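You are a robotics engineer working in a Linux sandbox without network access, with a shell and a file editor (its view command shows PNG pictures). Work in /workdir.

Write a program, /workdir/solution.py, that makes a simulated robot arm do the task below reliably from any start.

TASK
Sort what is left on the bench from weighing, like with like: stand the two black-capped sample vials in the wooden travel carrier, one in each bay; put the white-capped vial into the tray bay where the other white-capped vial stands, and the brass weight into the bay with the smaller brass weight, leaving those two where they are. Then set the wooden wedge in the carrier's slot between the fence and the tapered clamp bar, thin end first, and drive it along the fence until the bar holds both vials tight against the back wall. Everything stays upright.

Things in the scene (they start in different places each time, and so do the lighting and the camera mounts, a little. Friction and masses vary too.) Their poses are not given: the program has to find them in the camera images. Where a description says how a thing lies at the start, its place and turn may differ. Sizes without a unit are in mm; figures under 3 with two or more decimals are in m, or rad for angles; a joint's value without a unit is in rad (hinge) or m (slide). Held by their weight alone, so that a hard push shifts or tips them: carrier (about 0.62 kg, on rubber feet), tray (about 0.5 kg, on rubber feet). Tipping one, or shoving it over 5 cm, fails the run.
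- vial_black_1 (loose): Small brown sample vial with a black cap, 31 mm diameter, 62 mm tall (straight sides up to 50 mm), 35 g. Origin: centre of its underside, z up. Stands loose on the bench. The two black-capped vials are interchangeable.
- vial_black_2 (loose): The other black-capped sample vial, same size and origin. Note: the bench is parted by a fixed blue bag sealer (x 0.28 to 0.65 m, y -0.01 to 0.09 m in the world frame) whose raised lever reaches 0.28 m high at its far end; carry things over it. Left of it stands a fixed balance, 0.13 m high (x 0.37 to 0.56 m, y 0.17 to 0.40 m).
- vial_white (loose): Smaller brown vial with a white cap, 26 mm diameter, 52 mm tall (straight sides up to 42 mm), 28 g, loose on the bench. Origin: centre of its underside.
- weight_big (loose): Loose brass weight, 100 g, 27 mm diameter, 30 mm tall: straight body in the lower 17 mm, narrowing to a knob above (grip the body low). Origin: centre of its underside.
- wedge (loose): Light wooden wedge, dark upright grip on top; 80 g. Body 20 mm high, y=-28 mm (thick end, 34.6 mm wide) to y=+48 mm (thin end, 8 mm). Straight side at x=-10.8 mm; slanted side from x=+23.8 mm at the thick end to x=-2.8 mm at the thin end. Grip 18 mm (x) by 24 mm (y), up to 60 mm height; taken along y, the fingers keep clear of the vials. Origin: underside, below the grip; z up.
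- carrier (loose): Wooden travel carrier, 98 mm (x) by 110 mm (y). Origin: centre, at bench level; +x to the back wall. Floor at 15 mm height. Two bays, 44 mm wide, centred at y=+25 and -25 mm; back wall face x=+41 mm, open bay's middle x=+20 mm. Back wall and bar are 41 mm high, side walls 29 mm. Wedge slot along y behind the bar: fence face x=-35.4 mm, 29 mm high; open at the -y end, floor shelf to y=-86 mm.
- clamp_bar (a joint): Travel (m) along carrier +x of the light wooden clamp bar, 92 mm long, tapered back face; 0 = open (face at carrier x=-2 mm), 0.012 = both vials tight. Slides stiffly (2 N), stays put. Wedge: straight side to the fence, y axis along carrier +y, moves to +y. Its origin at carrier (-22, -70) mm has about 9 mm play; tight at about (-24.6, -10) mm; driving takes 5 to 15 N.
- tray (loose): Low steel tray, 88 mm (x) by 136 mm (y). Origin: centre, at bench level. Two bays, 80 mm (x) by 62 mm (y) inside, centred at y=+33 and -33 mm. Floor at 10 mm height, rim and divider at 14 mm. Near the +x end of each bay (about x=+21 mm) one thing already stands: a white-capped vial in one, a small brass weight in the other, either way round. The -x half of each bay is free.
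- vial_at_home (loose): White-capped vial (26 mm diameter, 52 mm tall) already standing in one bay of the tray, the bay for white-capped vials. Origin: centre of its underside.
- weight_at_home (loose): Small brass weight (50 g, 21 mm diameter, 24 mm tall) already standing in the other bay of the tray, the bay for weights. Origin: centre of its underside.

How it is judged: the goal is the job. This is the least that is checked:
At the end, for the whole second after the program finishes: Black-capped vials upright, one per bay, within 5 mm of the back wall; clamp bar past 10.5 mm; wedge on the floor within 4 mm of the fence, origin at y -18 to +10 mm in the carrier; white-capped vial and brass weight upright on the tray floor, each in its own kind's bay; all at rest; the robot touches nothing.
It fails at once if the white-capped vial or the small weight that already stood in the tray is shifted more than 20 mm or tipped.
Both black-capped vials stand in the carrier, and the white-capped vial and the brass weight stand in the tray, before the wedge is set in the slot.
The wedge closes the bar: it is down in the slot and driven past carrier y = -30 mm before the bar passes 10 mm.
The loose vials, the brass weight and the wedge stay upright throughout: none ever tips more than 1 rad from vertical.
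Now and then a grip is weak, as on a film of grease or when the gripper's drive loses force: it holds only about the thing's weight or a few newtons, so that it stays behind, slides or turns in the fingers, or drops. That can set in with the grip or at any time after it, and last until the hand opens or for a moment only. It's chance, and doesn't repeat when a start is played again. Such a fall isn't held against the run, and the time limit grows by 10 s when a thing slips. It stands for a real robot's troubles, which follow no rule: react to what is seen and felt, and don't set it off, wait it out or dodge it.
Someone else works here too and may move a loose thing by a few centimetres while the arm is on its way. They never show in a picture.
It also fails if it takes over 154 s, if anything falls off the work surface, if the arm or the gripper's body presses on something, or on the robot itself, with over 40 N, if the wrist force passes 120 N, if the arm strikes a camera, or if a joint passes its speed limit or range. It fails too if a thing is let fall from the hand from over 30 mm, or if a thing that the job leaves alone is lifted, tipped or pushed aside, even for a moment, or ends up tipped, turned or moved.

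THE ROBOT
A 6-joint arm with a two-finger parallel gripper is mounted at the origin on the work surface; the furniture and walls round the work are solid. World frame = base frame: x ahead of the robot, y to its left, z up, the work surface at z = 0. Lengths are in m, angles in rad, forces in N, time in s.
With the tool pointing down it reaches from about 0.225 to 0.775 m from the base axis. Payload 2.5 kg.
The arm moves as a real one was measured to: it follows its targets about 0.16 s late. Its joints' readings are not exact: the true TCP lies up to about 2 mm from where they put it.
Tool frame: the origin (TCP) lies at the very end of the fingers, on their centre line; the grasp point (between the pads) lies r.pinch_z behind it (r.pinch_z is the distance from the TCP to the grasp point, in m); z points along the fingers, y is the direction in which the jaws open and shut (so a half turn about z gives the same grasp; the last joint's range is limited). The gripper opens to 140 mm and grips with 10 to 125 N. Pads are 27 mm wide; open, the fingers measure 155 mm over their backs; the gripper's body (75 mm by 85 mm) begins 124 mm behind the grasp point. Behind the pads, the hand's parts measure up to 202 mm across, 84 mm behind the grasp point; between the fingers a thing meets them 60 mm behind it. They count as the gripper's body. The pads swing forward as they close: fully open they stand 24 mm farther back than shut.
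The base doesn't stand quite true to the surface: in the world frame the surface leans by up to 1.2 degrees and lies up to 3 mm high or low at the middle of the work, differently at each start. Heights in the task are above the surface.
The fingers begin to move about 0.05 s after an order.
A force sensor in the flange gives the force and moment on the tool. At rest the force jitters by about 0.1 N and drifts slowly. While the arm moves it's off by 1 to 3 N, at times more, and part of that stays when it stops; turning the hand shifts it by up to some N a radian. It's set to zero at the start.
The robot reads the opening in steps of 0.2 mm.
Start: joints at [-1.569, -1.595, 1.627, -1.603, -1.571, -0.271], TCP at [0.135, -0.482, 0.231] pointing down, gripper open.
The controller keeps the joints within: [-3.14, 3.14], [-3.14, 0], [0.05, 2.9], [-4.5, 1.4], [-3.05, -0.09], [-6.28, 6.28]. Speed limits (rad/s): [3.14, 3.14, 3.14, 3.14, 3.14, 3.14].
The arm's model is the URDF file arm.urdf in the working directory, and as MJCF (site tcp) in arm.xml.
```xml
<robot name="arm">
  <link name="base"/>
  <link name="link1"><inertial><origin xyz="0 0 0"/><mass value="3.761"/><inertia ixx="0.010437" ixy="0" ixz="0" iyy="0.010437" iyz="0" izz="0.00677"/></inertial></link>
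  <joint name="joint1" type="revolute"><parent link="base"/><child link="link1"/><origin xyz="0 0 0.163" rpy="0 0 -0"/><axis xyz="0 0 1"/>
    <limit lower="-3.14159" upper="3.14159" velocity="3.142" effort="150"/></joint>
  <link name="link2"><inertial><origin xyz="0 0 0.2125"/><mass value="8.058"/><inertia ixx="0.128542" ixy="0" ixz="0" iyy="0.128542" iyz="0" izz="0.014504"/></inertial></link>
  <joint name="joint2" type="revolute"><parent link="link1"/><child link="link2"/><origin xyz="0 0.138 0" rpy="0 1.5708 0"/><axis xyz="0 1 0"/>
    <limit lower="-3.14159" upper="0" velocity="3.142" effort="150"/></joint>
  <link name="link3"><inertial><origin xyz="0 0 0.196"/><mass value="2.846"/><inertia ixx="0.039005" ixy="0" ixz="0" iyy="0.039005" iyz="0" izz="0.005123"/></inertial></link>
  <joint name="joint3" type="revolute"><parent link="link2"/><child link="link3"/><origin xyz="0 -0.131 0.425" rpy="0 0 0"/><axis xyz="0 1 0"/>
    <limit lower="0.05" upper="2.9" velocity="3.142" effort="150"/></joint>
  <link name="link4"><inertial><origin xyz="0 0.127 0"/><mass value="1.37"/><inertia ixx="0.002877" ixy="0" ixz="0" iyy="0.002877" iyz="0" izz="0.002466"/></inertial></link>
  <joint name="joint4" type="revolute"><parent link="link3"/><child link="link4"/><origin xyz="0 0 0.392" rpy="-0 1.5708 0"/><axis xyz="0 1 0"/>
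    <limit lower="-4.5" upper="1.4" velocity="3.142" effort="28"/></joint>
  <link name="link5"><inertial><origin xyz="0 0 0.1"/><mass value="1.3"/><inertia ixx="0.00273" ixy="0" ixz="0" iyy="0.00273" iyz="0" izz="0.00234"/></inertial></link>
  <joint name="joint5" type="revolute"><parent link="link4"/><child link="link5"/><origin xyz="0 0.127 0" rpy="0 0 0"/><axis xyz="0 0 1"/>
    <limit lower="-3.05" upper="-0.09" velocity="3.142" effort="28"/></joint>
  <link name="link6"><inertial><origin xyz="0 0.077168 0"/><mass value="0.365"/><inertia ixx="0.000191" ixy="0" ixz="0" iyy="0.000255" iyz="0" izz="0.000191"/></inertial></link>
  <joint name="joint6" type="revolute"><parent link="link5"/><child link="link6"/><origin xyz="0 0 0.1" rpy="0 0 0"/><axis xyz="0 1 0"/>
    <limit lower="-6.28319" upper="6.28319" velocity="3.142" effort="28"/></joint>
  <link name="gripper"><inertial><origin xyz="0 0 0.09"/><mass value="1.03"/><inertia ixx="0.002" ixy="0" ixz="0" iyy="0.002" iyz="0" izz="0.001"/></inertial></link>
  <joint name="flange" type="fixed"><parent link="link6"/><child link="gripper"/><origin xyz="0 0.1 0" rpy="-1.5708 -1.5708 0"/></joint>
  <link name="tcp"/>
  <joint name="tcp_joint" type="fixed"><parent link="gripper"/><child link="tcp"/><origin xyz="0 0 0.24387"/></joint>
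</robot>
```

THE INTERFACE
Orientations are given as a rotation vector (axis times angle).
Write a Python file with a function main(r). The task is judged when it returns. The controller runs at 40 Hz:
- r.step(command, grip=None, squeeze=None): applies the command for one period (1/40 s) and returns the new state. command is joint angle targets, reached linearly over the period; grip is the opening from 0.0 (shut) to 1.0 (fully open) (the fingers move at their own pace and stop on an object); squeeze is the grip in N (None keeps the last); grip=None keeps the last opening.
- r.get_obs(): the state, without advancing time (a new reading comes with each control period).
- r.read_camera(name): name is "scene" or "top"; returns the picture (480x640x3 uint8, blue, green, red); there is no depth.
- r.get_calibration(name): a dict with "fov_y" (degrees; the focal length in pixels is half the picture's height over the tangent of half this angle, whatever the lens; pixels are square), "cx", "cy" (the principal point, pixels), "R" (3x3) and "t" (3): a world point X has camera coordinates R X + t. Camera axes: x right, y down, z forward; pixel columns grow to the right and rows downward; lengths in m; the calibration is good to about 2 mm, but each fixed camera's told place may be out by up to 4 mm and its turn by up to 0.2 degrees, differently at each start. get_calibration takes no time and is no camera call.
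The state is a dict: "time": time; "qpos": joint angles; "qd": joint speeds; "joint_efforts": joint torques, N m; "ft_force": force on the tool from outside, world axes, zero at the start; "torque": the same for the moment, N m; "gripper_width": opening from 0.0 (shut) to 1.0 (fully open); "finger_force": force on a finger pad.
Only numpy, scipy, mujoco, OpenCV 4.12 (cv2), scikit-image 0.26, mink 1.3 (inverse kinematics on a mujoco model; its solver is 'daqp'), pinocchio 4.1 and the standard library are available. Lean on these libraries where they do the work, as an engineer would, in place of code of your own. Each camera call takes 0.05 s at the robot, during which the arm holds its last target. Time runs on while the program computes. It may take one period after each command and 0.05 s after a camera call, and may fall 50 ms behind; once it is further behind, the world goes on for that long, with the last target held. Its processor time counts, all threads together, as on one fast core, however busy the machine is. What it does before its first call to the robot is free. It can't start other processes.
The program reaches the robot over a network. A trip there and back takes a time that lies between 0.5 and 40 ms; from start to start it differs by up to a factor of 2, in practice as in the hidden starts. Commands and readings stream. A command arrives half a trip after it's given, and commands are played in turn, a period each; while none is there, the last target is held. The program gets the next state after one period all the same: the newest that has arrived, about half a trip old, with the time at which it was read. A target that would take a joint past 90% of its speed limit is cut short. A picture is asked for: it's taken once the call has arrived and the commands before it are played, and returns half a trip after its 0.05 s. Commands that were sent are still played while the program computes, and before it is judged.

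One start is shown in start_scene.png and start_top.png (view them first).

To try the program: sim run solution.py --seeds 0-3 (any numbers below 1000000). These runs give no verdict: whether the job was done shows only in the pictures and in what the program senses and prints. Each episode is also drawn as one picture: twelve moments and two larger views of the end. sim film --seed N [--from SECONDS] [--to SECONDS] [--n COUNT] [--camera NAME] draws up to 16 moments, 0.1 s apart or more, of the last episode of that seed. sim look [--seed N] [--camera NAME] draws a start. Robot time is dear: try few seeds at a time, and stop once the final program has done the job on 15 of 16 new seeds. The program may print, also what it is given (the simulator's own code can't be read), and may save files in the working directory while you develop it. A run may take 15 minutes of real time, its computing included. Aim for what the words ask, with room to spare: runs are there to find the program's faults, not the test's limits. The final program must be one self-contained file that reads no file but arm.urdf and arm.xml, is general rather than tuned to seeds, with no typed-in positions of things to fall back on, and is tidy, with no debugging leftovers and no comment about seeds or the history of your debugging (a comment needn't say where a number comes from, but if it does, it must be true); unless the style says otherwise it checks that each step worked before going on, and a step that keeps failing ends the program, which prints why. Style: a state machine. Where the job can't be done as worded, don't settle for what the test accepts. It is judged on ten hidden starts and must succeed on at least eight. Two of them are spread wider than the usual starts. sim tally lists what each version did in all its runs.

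View /workdir/start_scene.png

View /workdir/start_top.png

```bash
cd /workdir; ls -la; cat arm.xml; sim --help; nproc; sim run --help; sim look --help; sim film --help
```

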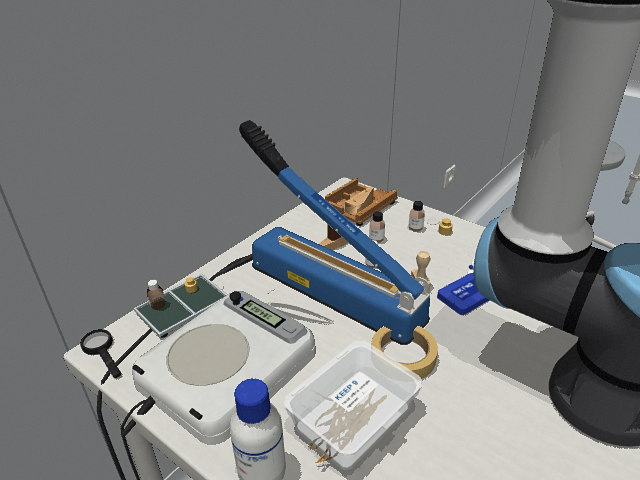

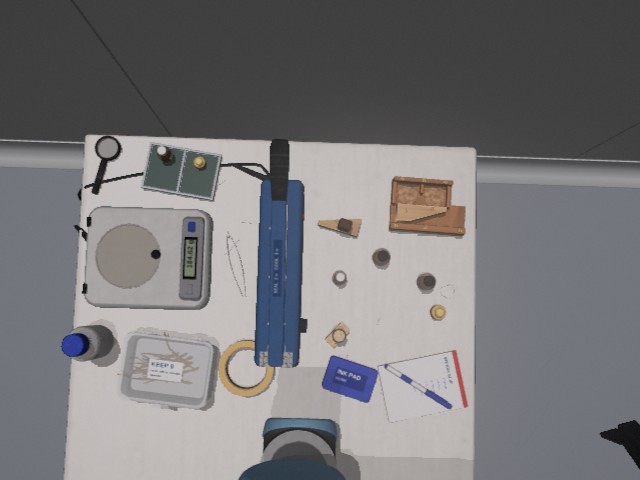

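```text
total 784
drwxr-xr-x  3 agent agent   4096 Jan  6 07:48 .
drwxr-xr-x 23 root  root    4096 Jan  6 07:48 ..
-rw-r--r--  1 agent agent   2854 Jan  1  1970 arm.urdf
-rw-r--r--  1 agent agent   1910 Jan  1  1970 arm.xml
drwxr-xr-x  2 agent agent   4096 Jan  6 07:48 pics
-rw-r--r--  1 agent agent 433056 Jan  1  1970 start_scene.png
-rw-r--r--  1 agent agent 344491 Jan  1  1970 start_top.png
<mujoco model="arm">
  <compiler angle="radian" eulerseq="XYZ"/>
  <worldbody>
    <body name="link1" pos="0 0 0.163" euler="0 0 -0">
      <joint name="joint1" axis="0 0 1" range="-3.14159 3.14159" armature="2.92"/>
      <inertial pos="0 0 0" mass="3.761" fullinertia="0.010437 0.010437 0.00677 0 0 0"/>
      <body name="link2" pos="0 0.138 0" euler="0 1.5708 0">
        <joint name="joint2" axis="0 1 0" range="-3.14159 0" armature="2.93"/>
        <inertial pos="0 0 0.2125" mass="8.058" fullinertia="0.128542 0.128542 0.014504 0 0 0"/>
        <body name="link3" pos="0 -0.131 0.425" euler="0 0 0">
          <joint name="joint3" axis="0 1 0" range="0.05 2.9" armature="2.59"/>
          <inertial pos="0 0 0.196" mass="2.846" fullinertia="0.039005 0.039005 0.005123 0 0 0"/>
          <body name="link4" pos="0 0 0.392" euler="-0 1.5708 0">
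            <joint name="joint4" axis="0 1 0" range="-4.5 1.4" armature="0.304"/>
            <inertial pos="0 0.127 0" mass="1.37" fullinertia="0.002877 0.002877 0.002466 0 0 0"/>
            <body name="link5" pos="0 0.127 0" euler="0 0 0">
              <joint name="joint5" axis="0 0 1" range="-3.05 -0.09" armature="0.299"/>
              <inertial pos="0 0 0.1" mass="1.3" fullinertia="0.00273 0.00273 0.00234 0 0 0"/>
              <body name="link6" pos="0 0 0.1" euler="0 0 0">
                <joint name="joint6" axis="0 1 0" range="-6.28319 6.28319" armature="0.292"/>
                <inertial pos="0 0.077168 0" mass="0.365" fullinertia="0.000191 0.000255 0.000191 0 0 0"/>
                <body name="gripper" pos="0 0.1 0" euler="-1.5708 -1.5708 0">
                  <inertial pos="0 0 0.090" mass="1.03" diaginertia="0.002 0.002 0.001"/>
                  <site name="tcp" pos="0 0 0.24387"/>
                </body>
              </body>
            </body>
          </body>
        </body>
      </body>
    </body>
  </worldbody>
</mujoco>usage: sim [-h] {run,look,film,tally} ...

positional arguments:
  {run,look,film,tally}

options:
  -h, --help            show this help message and exit
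4
usage: sim run [-h] [--seeds SEEDS] [--film] program

positional arguments:
  program

options:
  -h, --help     show this help message and exit
  --seeds SEEDS
  --film
usage: sim look [-h] [--seed SEED] [--camera CAMERA]

options:
  -h, --help       show this help message and exit
  --seed SEED
  --camera CAMERA
usage: sim film [-h] [--seed SEED] [--from START] [--to STOP] [--n N]
                [--camera CAMERA]

options:
  -h, --help       show this help message and exit
  --seed SEED
  --from START
  --to STOP
  --n N
  --camera CAMERA
```

```bash
cd /workdir; mkdir -p data; cat > cap.py <<'E'
import numpy as np, cv2, pickle, time, os
def main(r):
    d={}
    for n in ("top","scene"):
        d[n]=[r.read_camera(n) for _ in range(3)]
        d[n+"_cal"]=r.get_calibration(n)
        print(n,d[n+"_cal"])
    d['obs']=r.get_obs()
    print(d['obs'], r.pinch_z, [a for a in dir(r) if not a.startswith('_')])
    pickle.dump(d,open("data/cap_%d.pkl"%time.time_ns(),"wb"))
E
time sim run cap.py --seeds 0-1; ls data pics; time sim look --seed 2; ls pics
```

```text
seed 0: ran (1.64 s)
  peaks (forces smoothed over 0.04 s; joint_speed as a share of its limit): {'wrist_N': 0.02, 'joint_speed': 0.0}
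  printed:
    top {'fov_y': 37.00575582415236, 'cx': 314.11070735709245, 'cy': 235.3930889234481, 'R': array([[ 0.00408255, -0.99995017, -0.00911036],
           [-0.9945774 , -0.00311352, -0.10395238],
           [ 0.10391883,  0.00948534, -0.99454055]]), 't': array([0.00827619, 0.52582422, 1.3038433 ])}
    scene {'fov_y': 48.911688520016746, 'cx': 324.5334450943347, 'cy': 247.43527310377144, 'R': array([[-0.8048906 , -0.59278222, -0.0275747 ],
           [-0.32907824,  0.48453161, -0.81051627],
           [ 0.49382045, -0.64330269, -0.58506667]]), 't': array([0.38584003, 0.20506043, 0.73788221])}
    {'time': 0.3417, 'qpos': array([-1.5693  , -1.5945  ,  1.6272  , -1.6035  , -1.5708  , -0.271296]), 'qd': array([-6.63814208e-06, -2.64044241e-04, -2.40026845e-04, -2.55388657e-04,
           -1.40001475e-03, -5.36287838e-04]), 'joint_efforts': array([-2.41838038e-01, -2.21297279e+01, -2.37130123e+01, -2.60681537e+00,
            1.60865455e-02, -3.48548502e-02]), 'ft_force': array([-0.10772008,  0.04409947,  0.18689407]), 'torque': array([ 0.00522899, -0.00715251,  0.01847487]), 'finger_force': 0.0, 'gripper_width': 1.0003499999999999} 0.0188 ['MotionError', 'get_calibration', 'get_obs', 'pinch_z', 'read_camera', 'step']
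seed 1: ran (1.63 s)
  peaks (forces smoothed over 0.04 s; joint_speed as a share of its limit): {'wrist_N': 0.02, 'joint_speed': 0.0}
  printed:
    top {'fov_y': 37.00575582415236, 'cx': 314.11070735709245, 'cy': 235.3930889234481, 'R': array([[-0.01921434, -0.99978468,  0.00783639],
           [-0.99782575,  0.0186813 , -0.06320422],
           [ 0.06304422, -0.00903378, -0.99796985]]), 't': array([-3.41807000e-05,  4.95750488e-01,  1.31882175e+00])}
    scene {'fov_y': 48.911688520016746, 'cx': 324.5334450943347, 'cy': 247.43527310377144, 'R': array([[-0.77536038, -0.63144147,  0.00989653],
           [-0.37778461,  0.4512181 , -0.80850542],
           [ 0.50605836, -0.63062183, -0.58840551]]), 't': array([0.42137721, 0.22440456, 0.73645266])}
    {'time': 0.3333, 'qpos': array([-1.5693  , -1.5945  ,  1.6272  , -1.6035  , -1.5708  , -0.271296]), 'qd': array([-0.00175039,  0.0005827 ,  0.0014755 ,  0.00224799, -0.0018084 ,
           -0.00073678]), 'joint_efforts': array([ 3.74957091e-01, -2.26604241e+01, -2.36809075e+01, -2.59431658e+00,
           -2.72821356e-02,  4.51010121e-03]), 'ft_force': array([ 0.11397828, -0.25354044, -0.29625221]), 'torque': array([0.00394674, 0.00548387, 0.00743303]), 'finger_force': 0.0, 'gripper_width': 1.0003499999999999} 0.0188 ['MotionError', 'get_calibration', 'get_obs', 'pinch_z', 'read_camera', 'step']
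2 run
data:
cap_1799221794120713179.pkl
cap_1799221794226832335.pkl

pics:
picture: /workdir/pics/look_1.png
look_1.png

real	0m9.574s
user	0m0.036s
sys	0m0.009s

real	0m3.624s
user	0m0.034s
sys	0m0.004s
```

```bash
cd /workdir; rm data/*; sed -i '/print/d' cap.py; time sim run cap.py --seeds 0-23 | tail -3; python3 -c "
import glob,pickle,cv2,numpy as np,os
fs=sorted(glob.glob('data/cap_*'))
print(len(fs))
for i,f in enumerate(fs): os.rename(f,'data/c%02d.pkl'%i)
D=[pickle.load(open('data/c%02d.pkl'%i,'rb')) for i in range(len(fs))]
for k in range(2):
  ims=[d['top'][0][100:440,50:530] for d in D[12*k:12*k+12]]
  cv2.imwrite('m%d.png'%k,np.vstack([np.hstack(ims[i*4:i*4+4]) for i in range(3)]))
for d in D:
  c=d['top_cal'];s=d['scene_cal'];print(np.round(-c['R'].T@c['t'],3),np.round(-s['R'].T@s['t'],3),np.std(d['top'][0].astype(float)-d['top'][1]),d['top'][0].mean())
"
```

View /workdir/m0.png

View /workdir/m1.png

```text
seed 23: ran (1.65 s)
  peaks (forces smoothed over 0.04 s; joint_speed as a share of its limit): {'wrist_N': 0.02, 'joint_speed': 0.0}
24 run
24
[ 0.387 -0.002  1.351] [0.014 0.604 0.609] 1.1455507162098582 119.94453125
[0.412 0.003 1.347] [0.039 0.629 0.611] 1.1840496230465958 113.8039453125
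[ 0.369 -0.024  1.371] [0.007 0.6   0.616] 1.1941425438179425 119.29785698784723
[ 0.362 -0.014  1.363] [0.006 0.617 0.605] 1.1729432925628978 115.7377463107639
[ 0.365 -0.023  1.372] [0.02  0.627 0.611] 1.208046887486228 116.74392252604167
[0.407 0.004 1.348] [0.032 0.634 0.63 ] 1.1632735494788242 126.03874348958334
[ 0.393 -0.024  1.376] [0.04  0.635 0.636] 1.2221200795268323 106.61728407118055
[ 0.378 -0.011  1.342] [-0.006  0.606  0.604] 1.263108750742956 103.63463758680555
[0.373 0.01  1.363] [0.002 0.63  0.623] 1.1748264382713132 122.98533094618055
[0.38  0.004 1.37 ] [0.019 0.646 0.602] 1.1869154672383484 118.95128580729167
[ 0.396 -0.013  1.379] [0.009 0.626 0.612] 1.1367554909576039 123.15740017361111
[0.356 0.008 1.339] [-0.004  0.638  0.61 ] 1.167241995908906 118.19659939236111
[0.352 0.005 1.374] [0.022 0.63  0.605] 1.2011019710039497 119.14701388888889
[ 0.404 -0.022  1.352] [0.026 0.624 0.611] 1.1455730583492287 116.1284646267361
[0.352 0.004 1.341] [0.014 0.629 0.589] 1.1229057361472103 125.15036892361111
[ 0.362 -0.036  1.338] [-0.007  0.614  0.603] 1.1623116354361394 122.38005642361111
[0.368 0.007 1.377] [0.011 0.609 0.618] 1.1920911288780294 120.14986436631945
[ 0.381 -0.014  1.341] [0.018 0.606 0.613] 1.218906182609132 104.60185655381945
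[ 0.336 -0.016  1.369] [0.01  0.621 0.617] 1.1759463238330081 111.75957465277777
[ 0.353 -0.024  1.37 ] [0.011 0.598 0.617] 1.1809254119766734 112.50411241319445
[0.379 0.024 1.367] [-0.004  0.625  0.585] 1.164452344690767 109.33671332465278
[0.412 0.002 1.381] [0.022 0.628 0.639] 1.2186504268876375 117.23811306423612
[4.030e-01 1.000e-03 1.378e+00] [0.    0.637 0.608] 1.166007723474006 125.01541775173611
[0.362 0.017 1.374] [0.006 0.611 0.599] 1.2183060449942082 103.99420464409722

real	0m49.073s
user	0m0.040s
sys	0m0.015s
```

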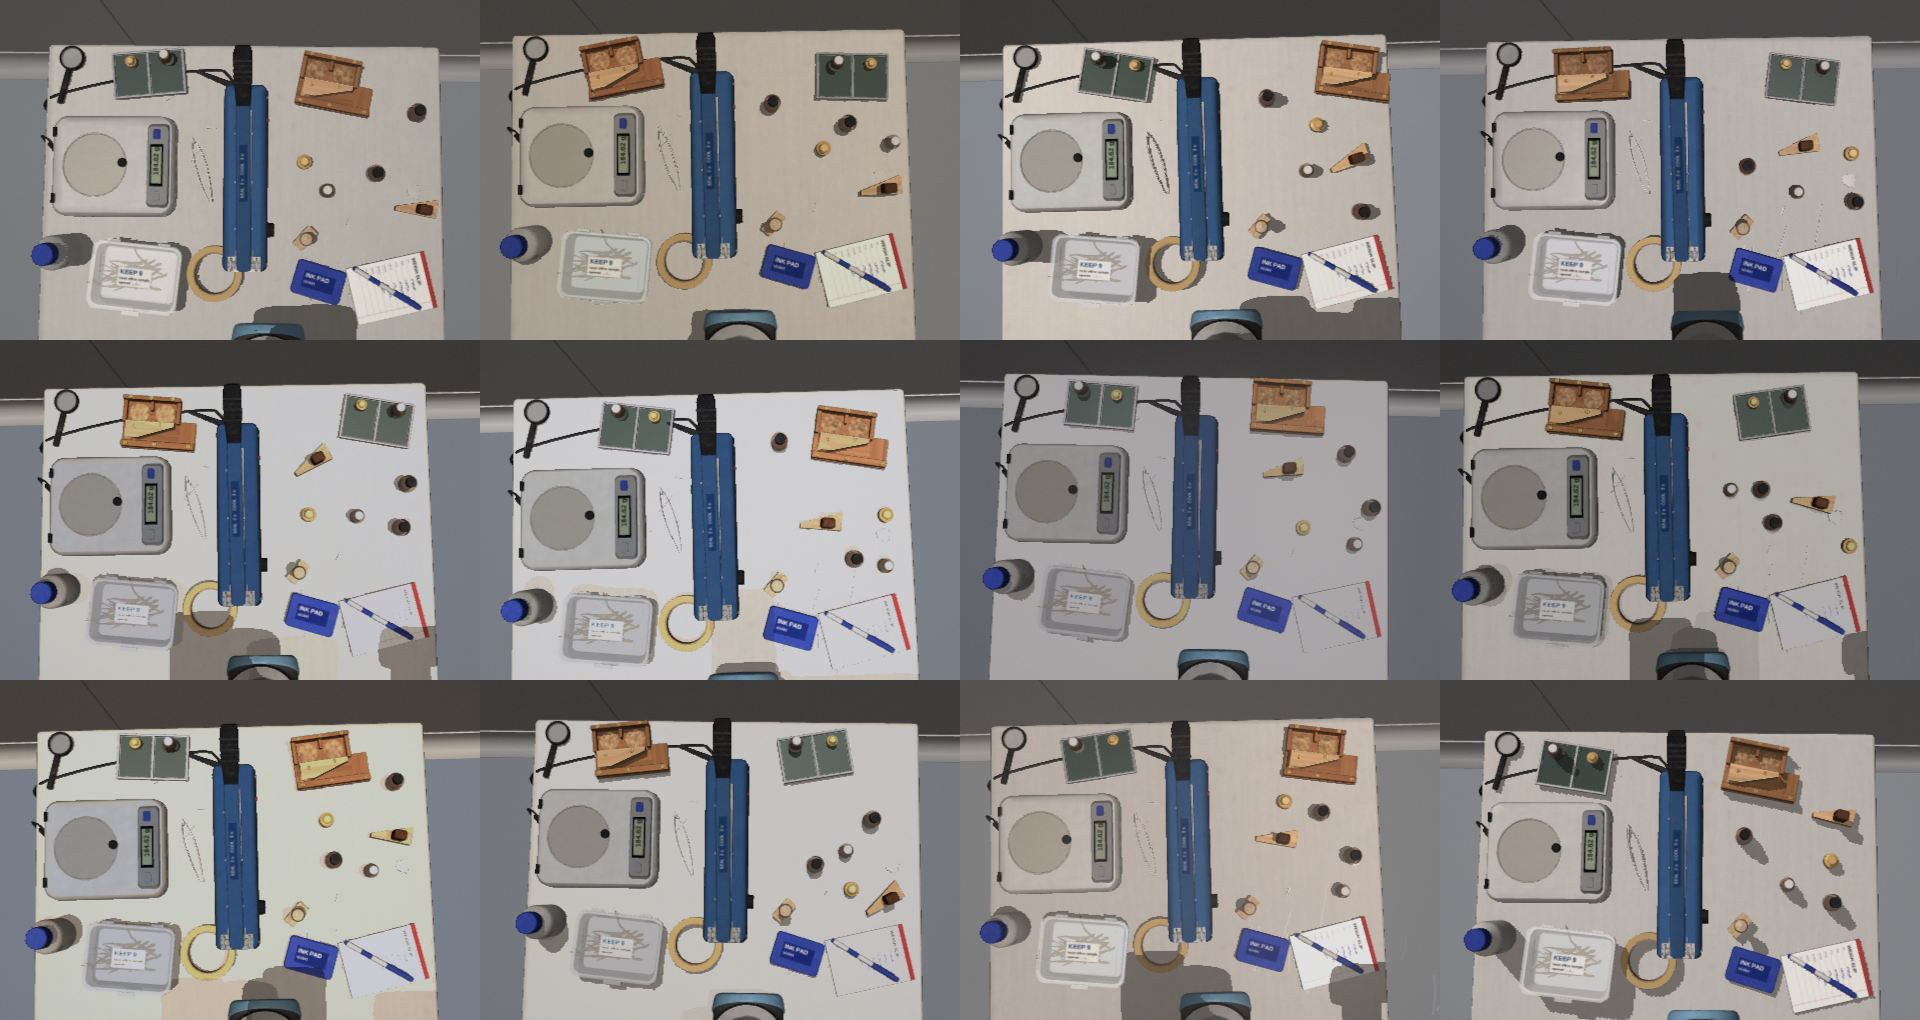

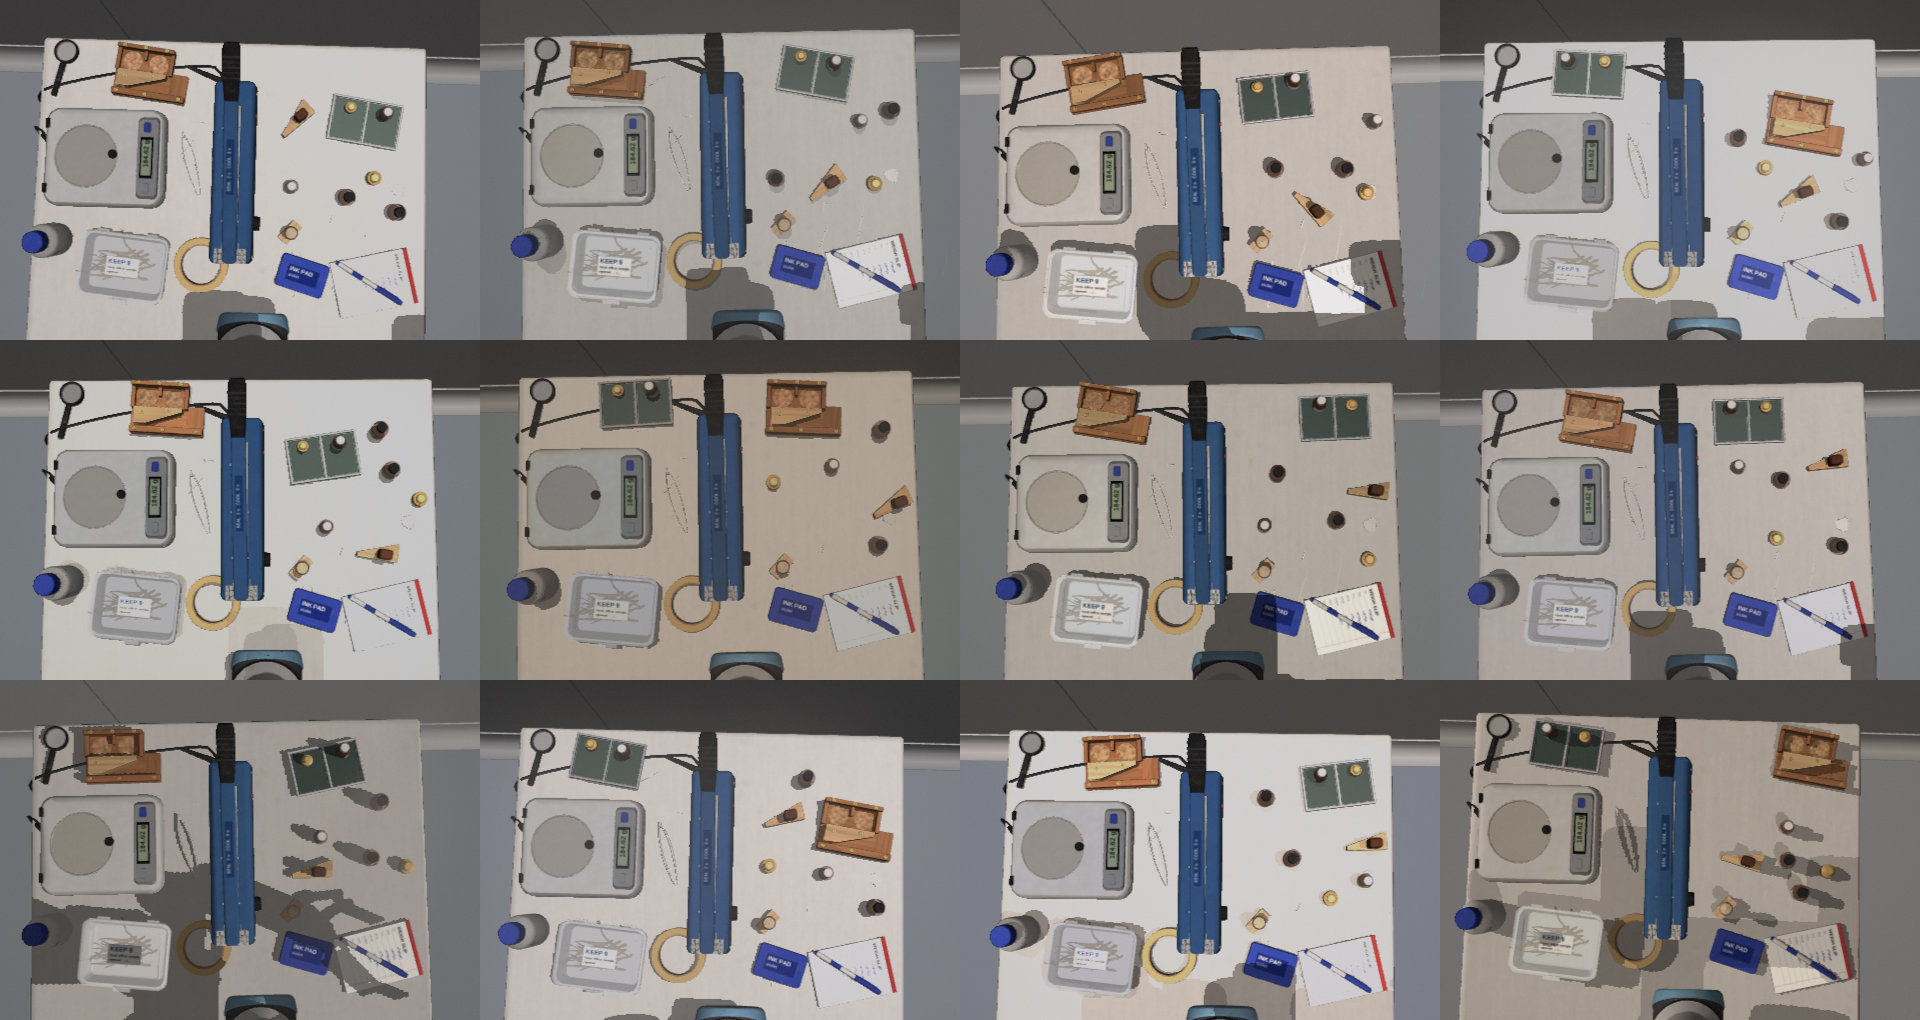

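```bash
cd /workdir; cat > util.py <<'E'
import pickle,cv2,numpy as np
def load(i): return pickle.load(open('data/c%02d.pkl'%i,'rb'))
E
python3 -c "
from util import *
ims=[]
for i in (0,20,23,6):
  d=load(i); ims.append(cv2.resize(d['top'][0][135:365,300:500],None,fx=4,fy=4,interpolation=cv2.INTER_CUBIC))
cv2.imwrite('z.png',np.vstack([np.hstack(ims[:2]),np.hstack(ims[2:])]))
ims=[load(i)['scene'][0][100:400,40:520] for i in range(12)]
cv2.imwrite('m0.png',np.vstack([np.hstack(ims[i*4:i*4+4]) for i in range(3)]))
"
```

View /workdir/z.png

View /workdir/m0.png

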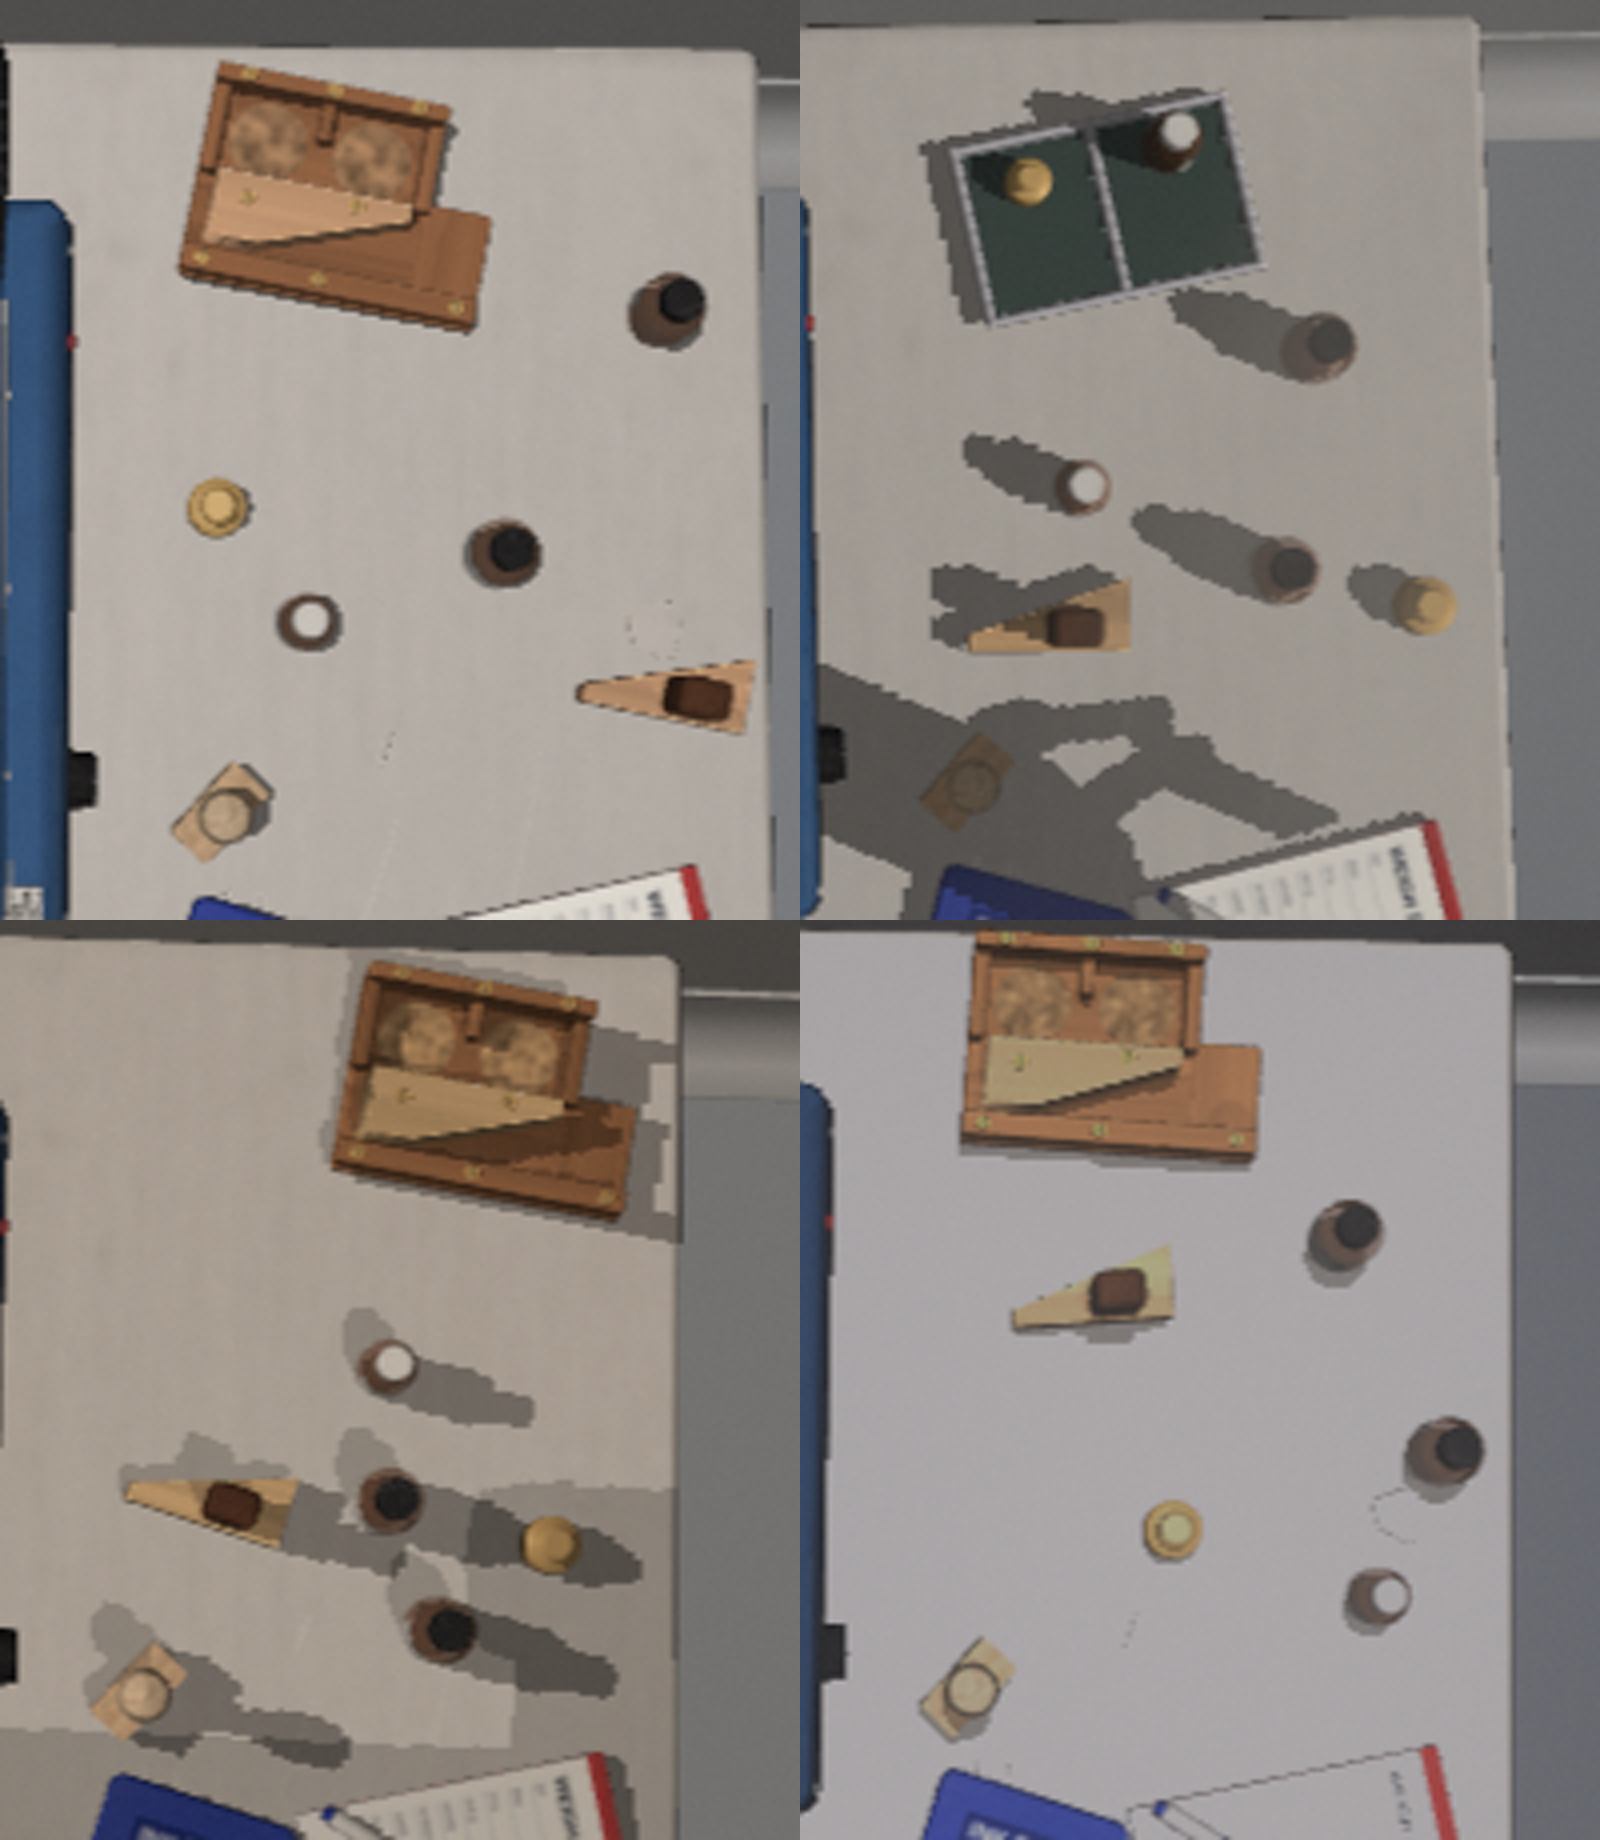

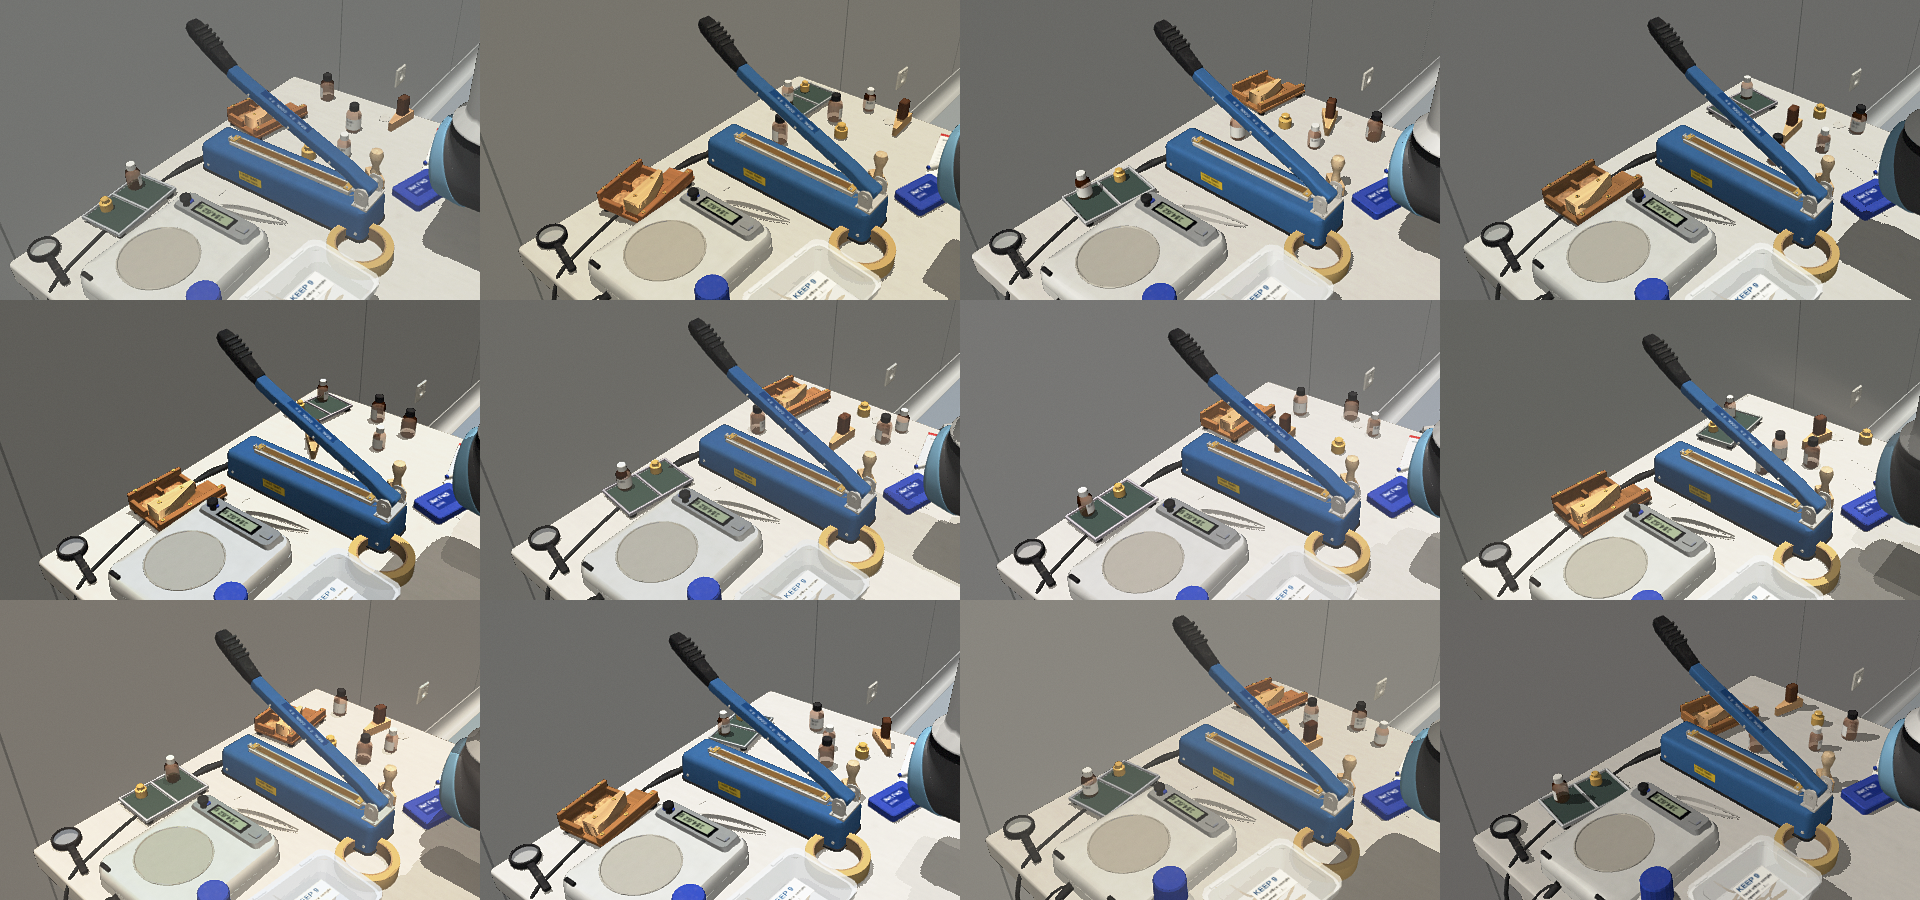

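```bash
cd /workdir; cat > exp1.py <<'E'
import numpy as np, cv2, pickle, mujoco, mink, time
from scipy.spatial.transform import Rotation as Rot
m=mujoco.MjModel.from_xml_path('arm.xml'); cfg=mink.Configuration(m); task=mink.FrameTask('tcp','site',1.,0.3)
def fk(q):
    cfg.update(q); T=cfg.get_transform_frame_to_world('tcp','site'); return T.translation().copy(),T.rotation().as_matrix()
def ik(q,p,R):
    cfg.update(q); task.set_target(mink.SE3.from_rotation_and_translation(mink.SO3.from_matrix(R),p))
    for _ in range(3):
        cfg.integrate_inplace(mink.solve_ik(cfg,[task],1.,'daqp',damping=1e-8),1.)
    return cfg.q.copy()
def rot(yaw,tx=0,ty=0): return (Rot.from_rotvec([tx,ty,0])*Rot.from_euler('z',yaw)).as_matrix()@np.diag([1,-1,-1.])
def main(r):
    o=r.get_obs(); S={'q':o['qpos'].copy()}; p,R=fk(S['q']); print(p,R, np.arctan2(R[1,0],R[0,0]))
    S['x']=np.r_[p,np.arctan2(R[1,0],R[0,0]),0,0]; log=[]; pics=[]
    def step(x,**k):
        S['x']=x; S['q']=ik(S['q'],x[:3],rot(*x[3:])); o=r.step(S['q'],**k); log.append(np.r_[o['time'],x[:3],fk(o['qpos'])[0],o['ft_force'],o['torque'],o['gripper_width'],o['finger_force']]); return o
    def move(x,T,**k):
        x=np.array(x,float);a=S['x'].copy();n=int(T*40)
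        for i in range(1,n+1):
            s=i/n; step(a+(x-a)*(10*s**3-15*s**4+6*s**5),**k)
        for i in range(14): o=step(x)
        return o
    def pic():
        pics.append((r.read_camera('top'),r.read_camera('scene'),r.get_obs()))
    def touch(v):
        f0=np.mean([step(S['x'])['ft_force'] for _ in range(6)],0)
        for i in range(400):
            o=step(S['x']-np.r_[0,0,v/40,0,0,0])
            if o['ft_force'][2]-f0[2]>3: break
        print('touch',o['time'],o['gripper_width'],fk(o['qpos'])[0],S['x'][2],[round(step(S['x'])['ft_force'][2]-f0[2],1) for _ in range(14)],fk(r.get_obs()['qpos'])[0])
    pic()
    y0=0.
    move([.5,-.2,.2,y0,0,0],2.5,grip=0); print(S['q']); pic()
    move([.5,-.2,.10,y0,0.7,0],1.5); print(S['q']); pic()
    move([.5,-.2,.10,y0,0,-0.8],1.5); print(S['q']); pic()
    move([.5,-.2,.10,y0,0,0],1.5,grip=.5); pic()
    move([.52,-.13,.10,y0,0,0],1.,grip=0); pic()
    move([.52,-.13,.015,y0,0,0],1.); touch(.01); pic()
    move([.52,-.13,.015,y0,0,0],.5); touch(.02)
    move([.52,-.13,.015,y0,0,0],.5,grip=.43); touch(.01); pic()
    move([.52,-.13,.1,y0,0,0],1.,grip=1);pic()
    pickle.dump((np.array(log),pics,r.get_calibration('top'),r.get_calibration('scene')),open('data/exp1.pkl','wb'))
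E
python3 -c "
from util import *
d=load(0);c=d['top_cal']
for X in ([.52,-.13,0],[.5,-.2,0]):
  x=c['R']@X+c['t'];print(x[:2]/x[2]*717+[c['cx'],c['cy']])
"; sim run exp1.py --seeds 0; ls pics
```

```text
[388.30941192 240.17541867]
[425.48514432 250.83467142]
seed 0: ran (22.46 s)
  peaks (forces smoothed over 0.04 s; joint_speed as a share of its limit): {'wrist_N': 74.58, 'joint_speed': 0.56}
  printed:
    [ 0.13471853 -0.48151677  0.23119272] [[ 2.69436650e-01 -9.63018116e-01 -7.21606036e-06]
     [-9.63018116e-01 -2.69436650e-01  2.67800860e-06]
     [-4.52324193e-06  6.22764319e-06 -1.00000000e+00]] -1.2979883267939274
    [-0.63198083 -1.49558522  1.60531228 -1.68052857 -1.57079336 -0.63197715]
    [-0.90681004 -1.11813153  1.44782145 -1.31479598 -1.16254167 -1.03147944]
    [-1.09644253 -1.72425019  2.54192541 -2.82808286 -0.87869931 -0.93568238]
    touch 13.6083 0.0 [ 5.20048696e-01 -1.30030459e-01  2.06046853e-04] -0.0015000000000000122 [np.float64(19.6), np.float64(24.7), np.float64(28.5), np.float64(31.3), np.float64(33.0), np.float64(33.9), np.float64(34.9), np.float64(35.4), np.float64(35.7), np.float64(35.9), np.float64(35.9), np.float64(36.7), np.float64(36.8), np.float64(37.0)] [ 5.20154855e-01 -1.30101296e-01  4.60908904e-05]
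    touch 15.975 0.0 [ 5.20022175e-01 -1.30009051e-01  1.58877812e-04] -0.0030000000000000105 [np.float64(34.0), np.float64(43.9), np.float64(51.5), np.float64(57.1), np.float64(60.8), np.float64(62.6), np.float64(64.5), np.float64(65.8), np.float64(66.3), np.float64(66.9), np.float64(67.3), np.float64(67.9), np.float64(67.7), np.float64(68.2)] [ 5.2026827e-01 -1.3020196e-01 -1.7532054e-04]
    touch 19.225 0.43065 [ 0.52000762 -0.12999645 -0.00242312] -0.004000000000000014 [np.float64(17.2), np.float64(21.7), np.float64(25.5), np.float64(27.9), np.float64(29.8), np.float64(30.9), np.float64(31.9), np.float64(32.5), np.float64(33.1), np.float64(32.8), np.float64(33.4), np.float64(33.5), np.float64(33.3), np.float64(33.6)] [ 0.52019908 -0.13006473 -0.00261036]
seed 0 drawn, picture: /workdir/pics/film_27_0.png
1 run
film_27_0.png
look_1.png
```

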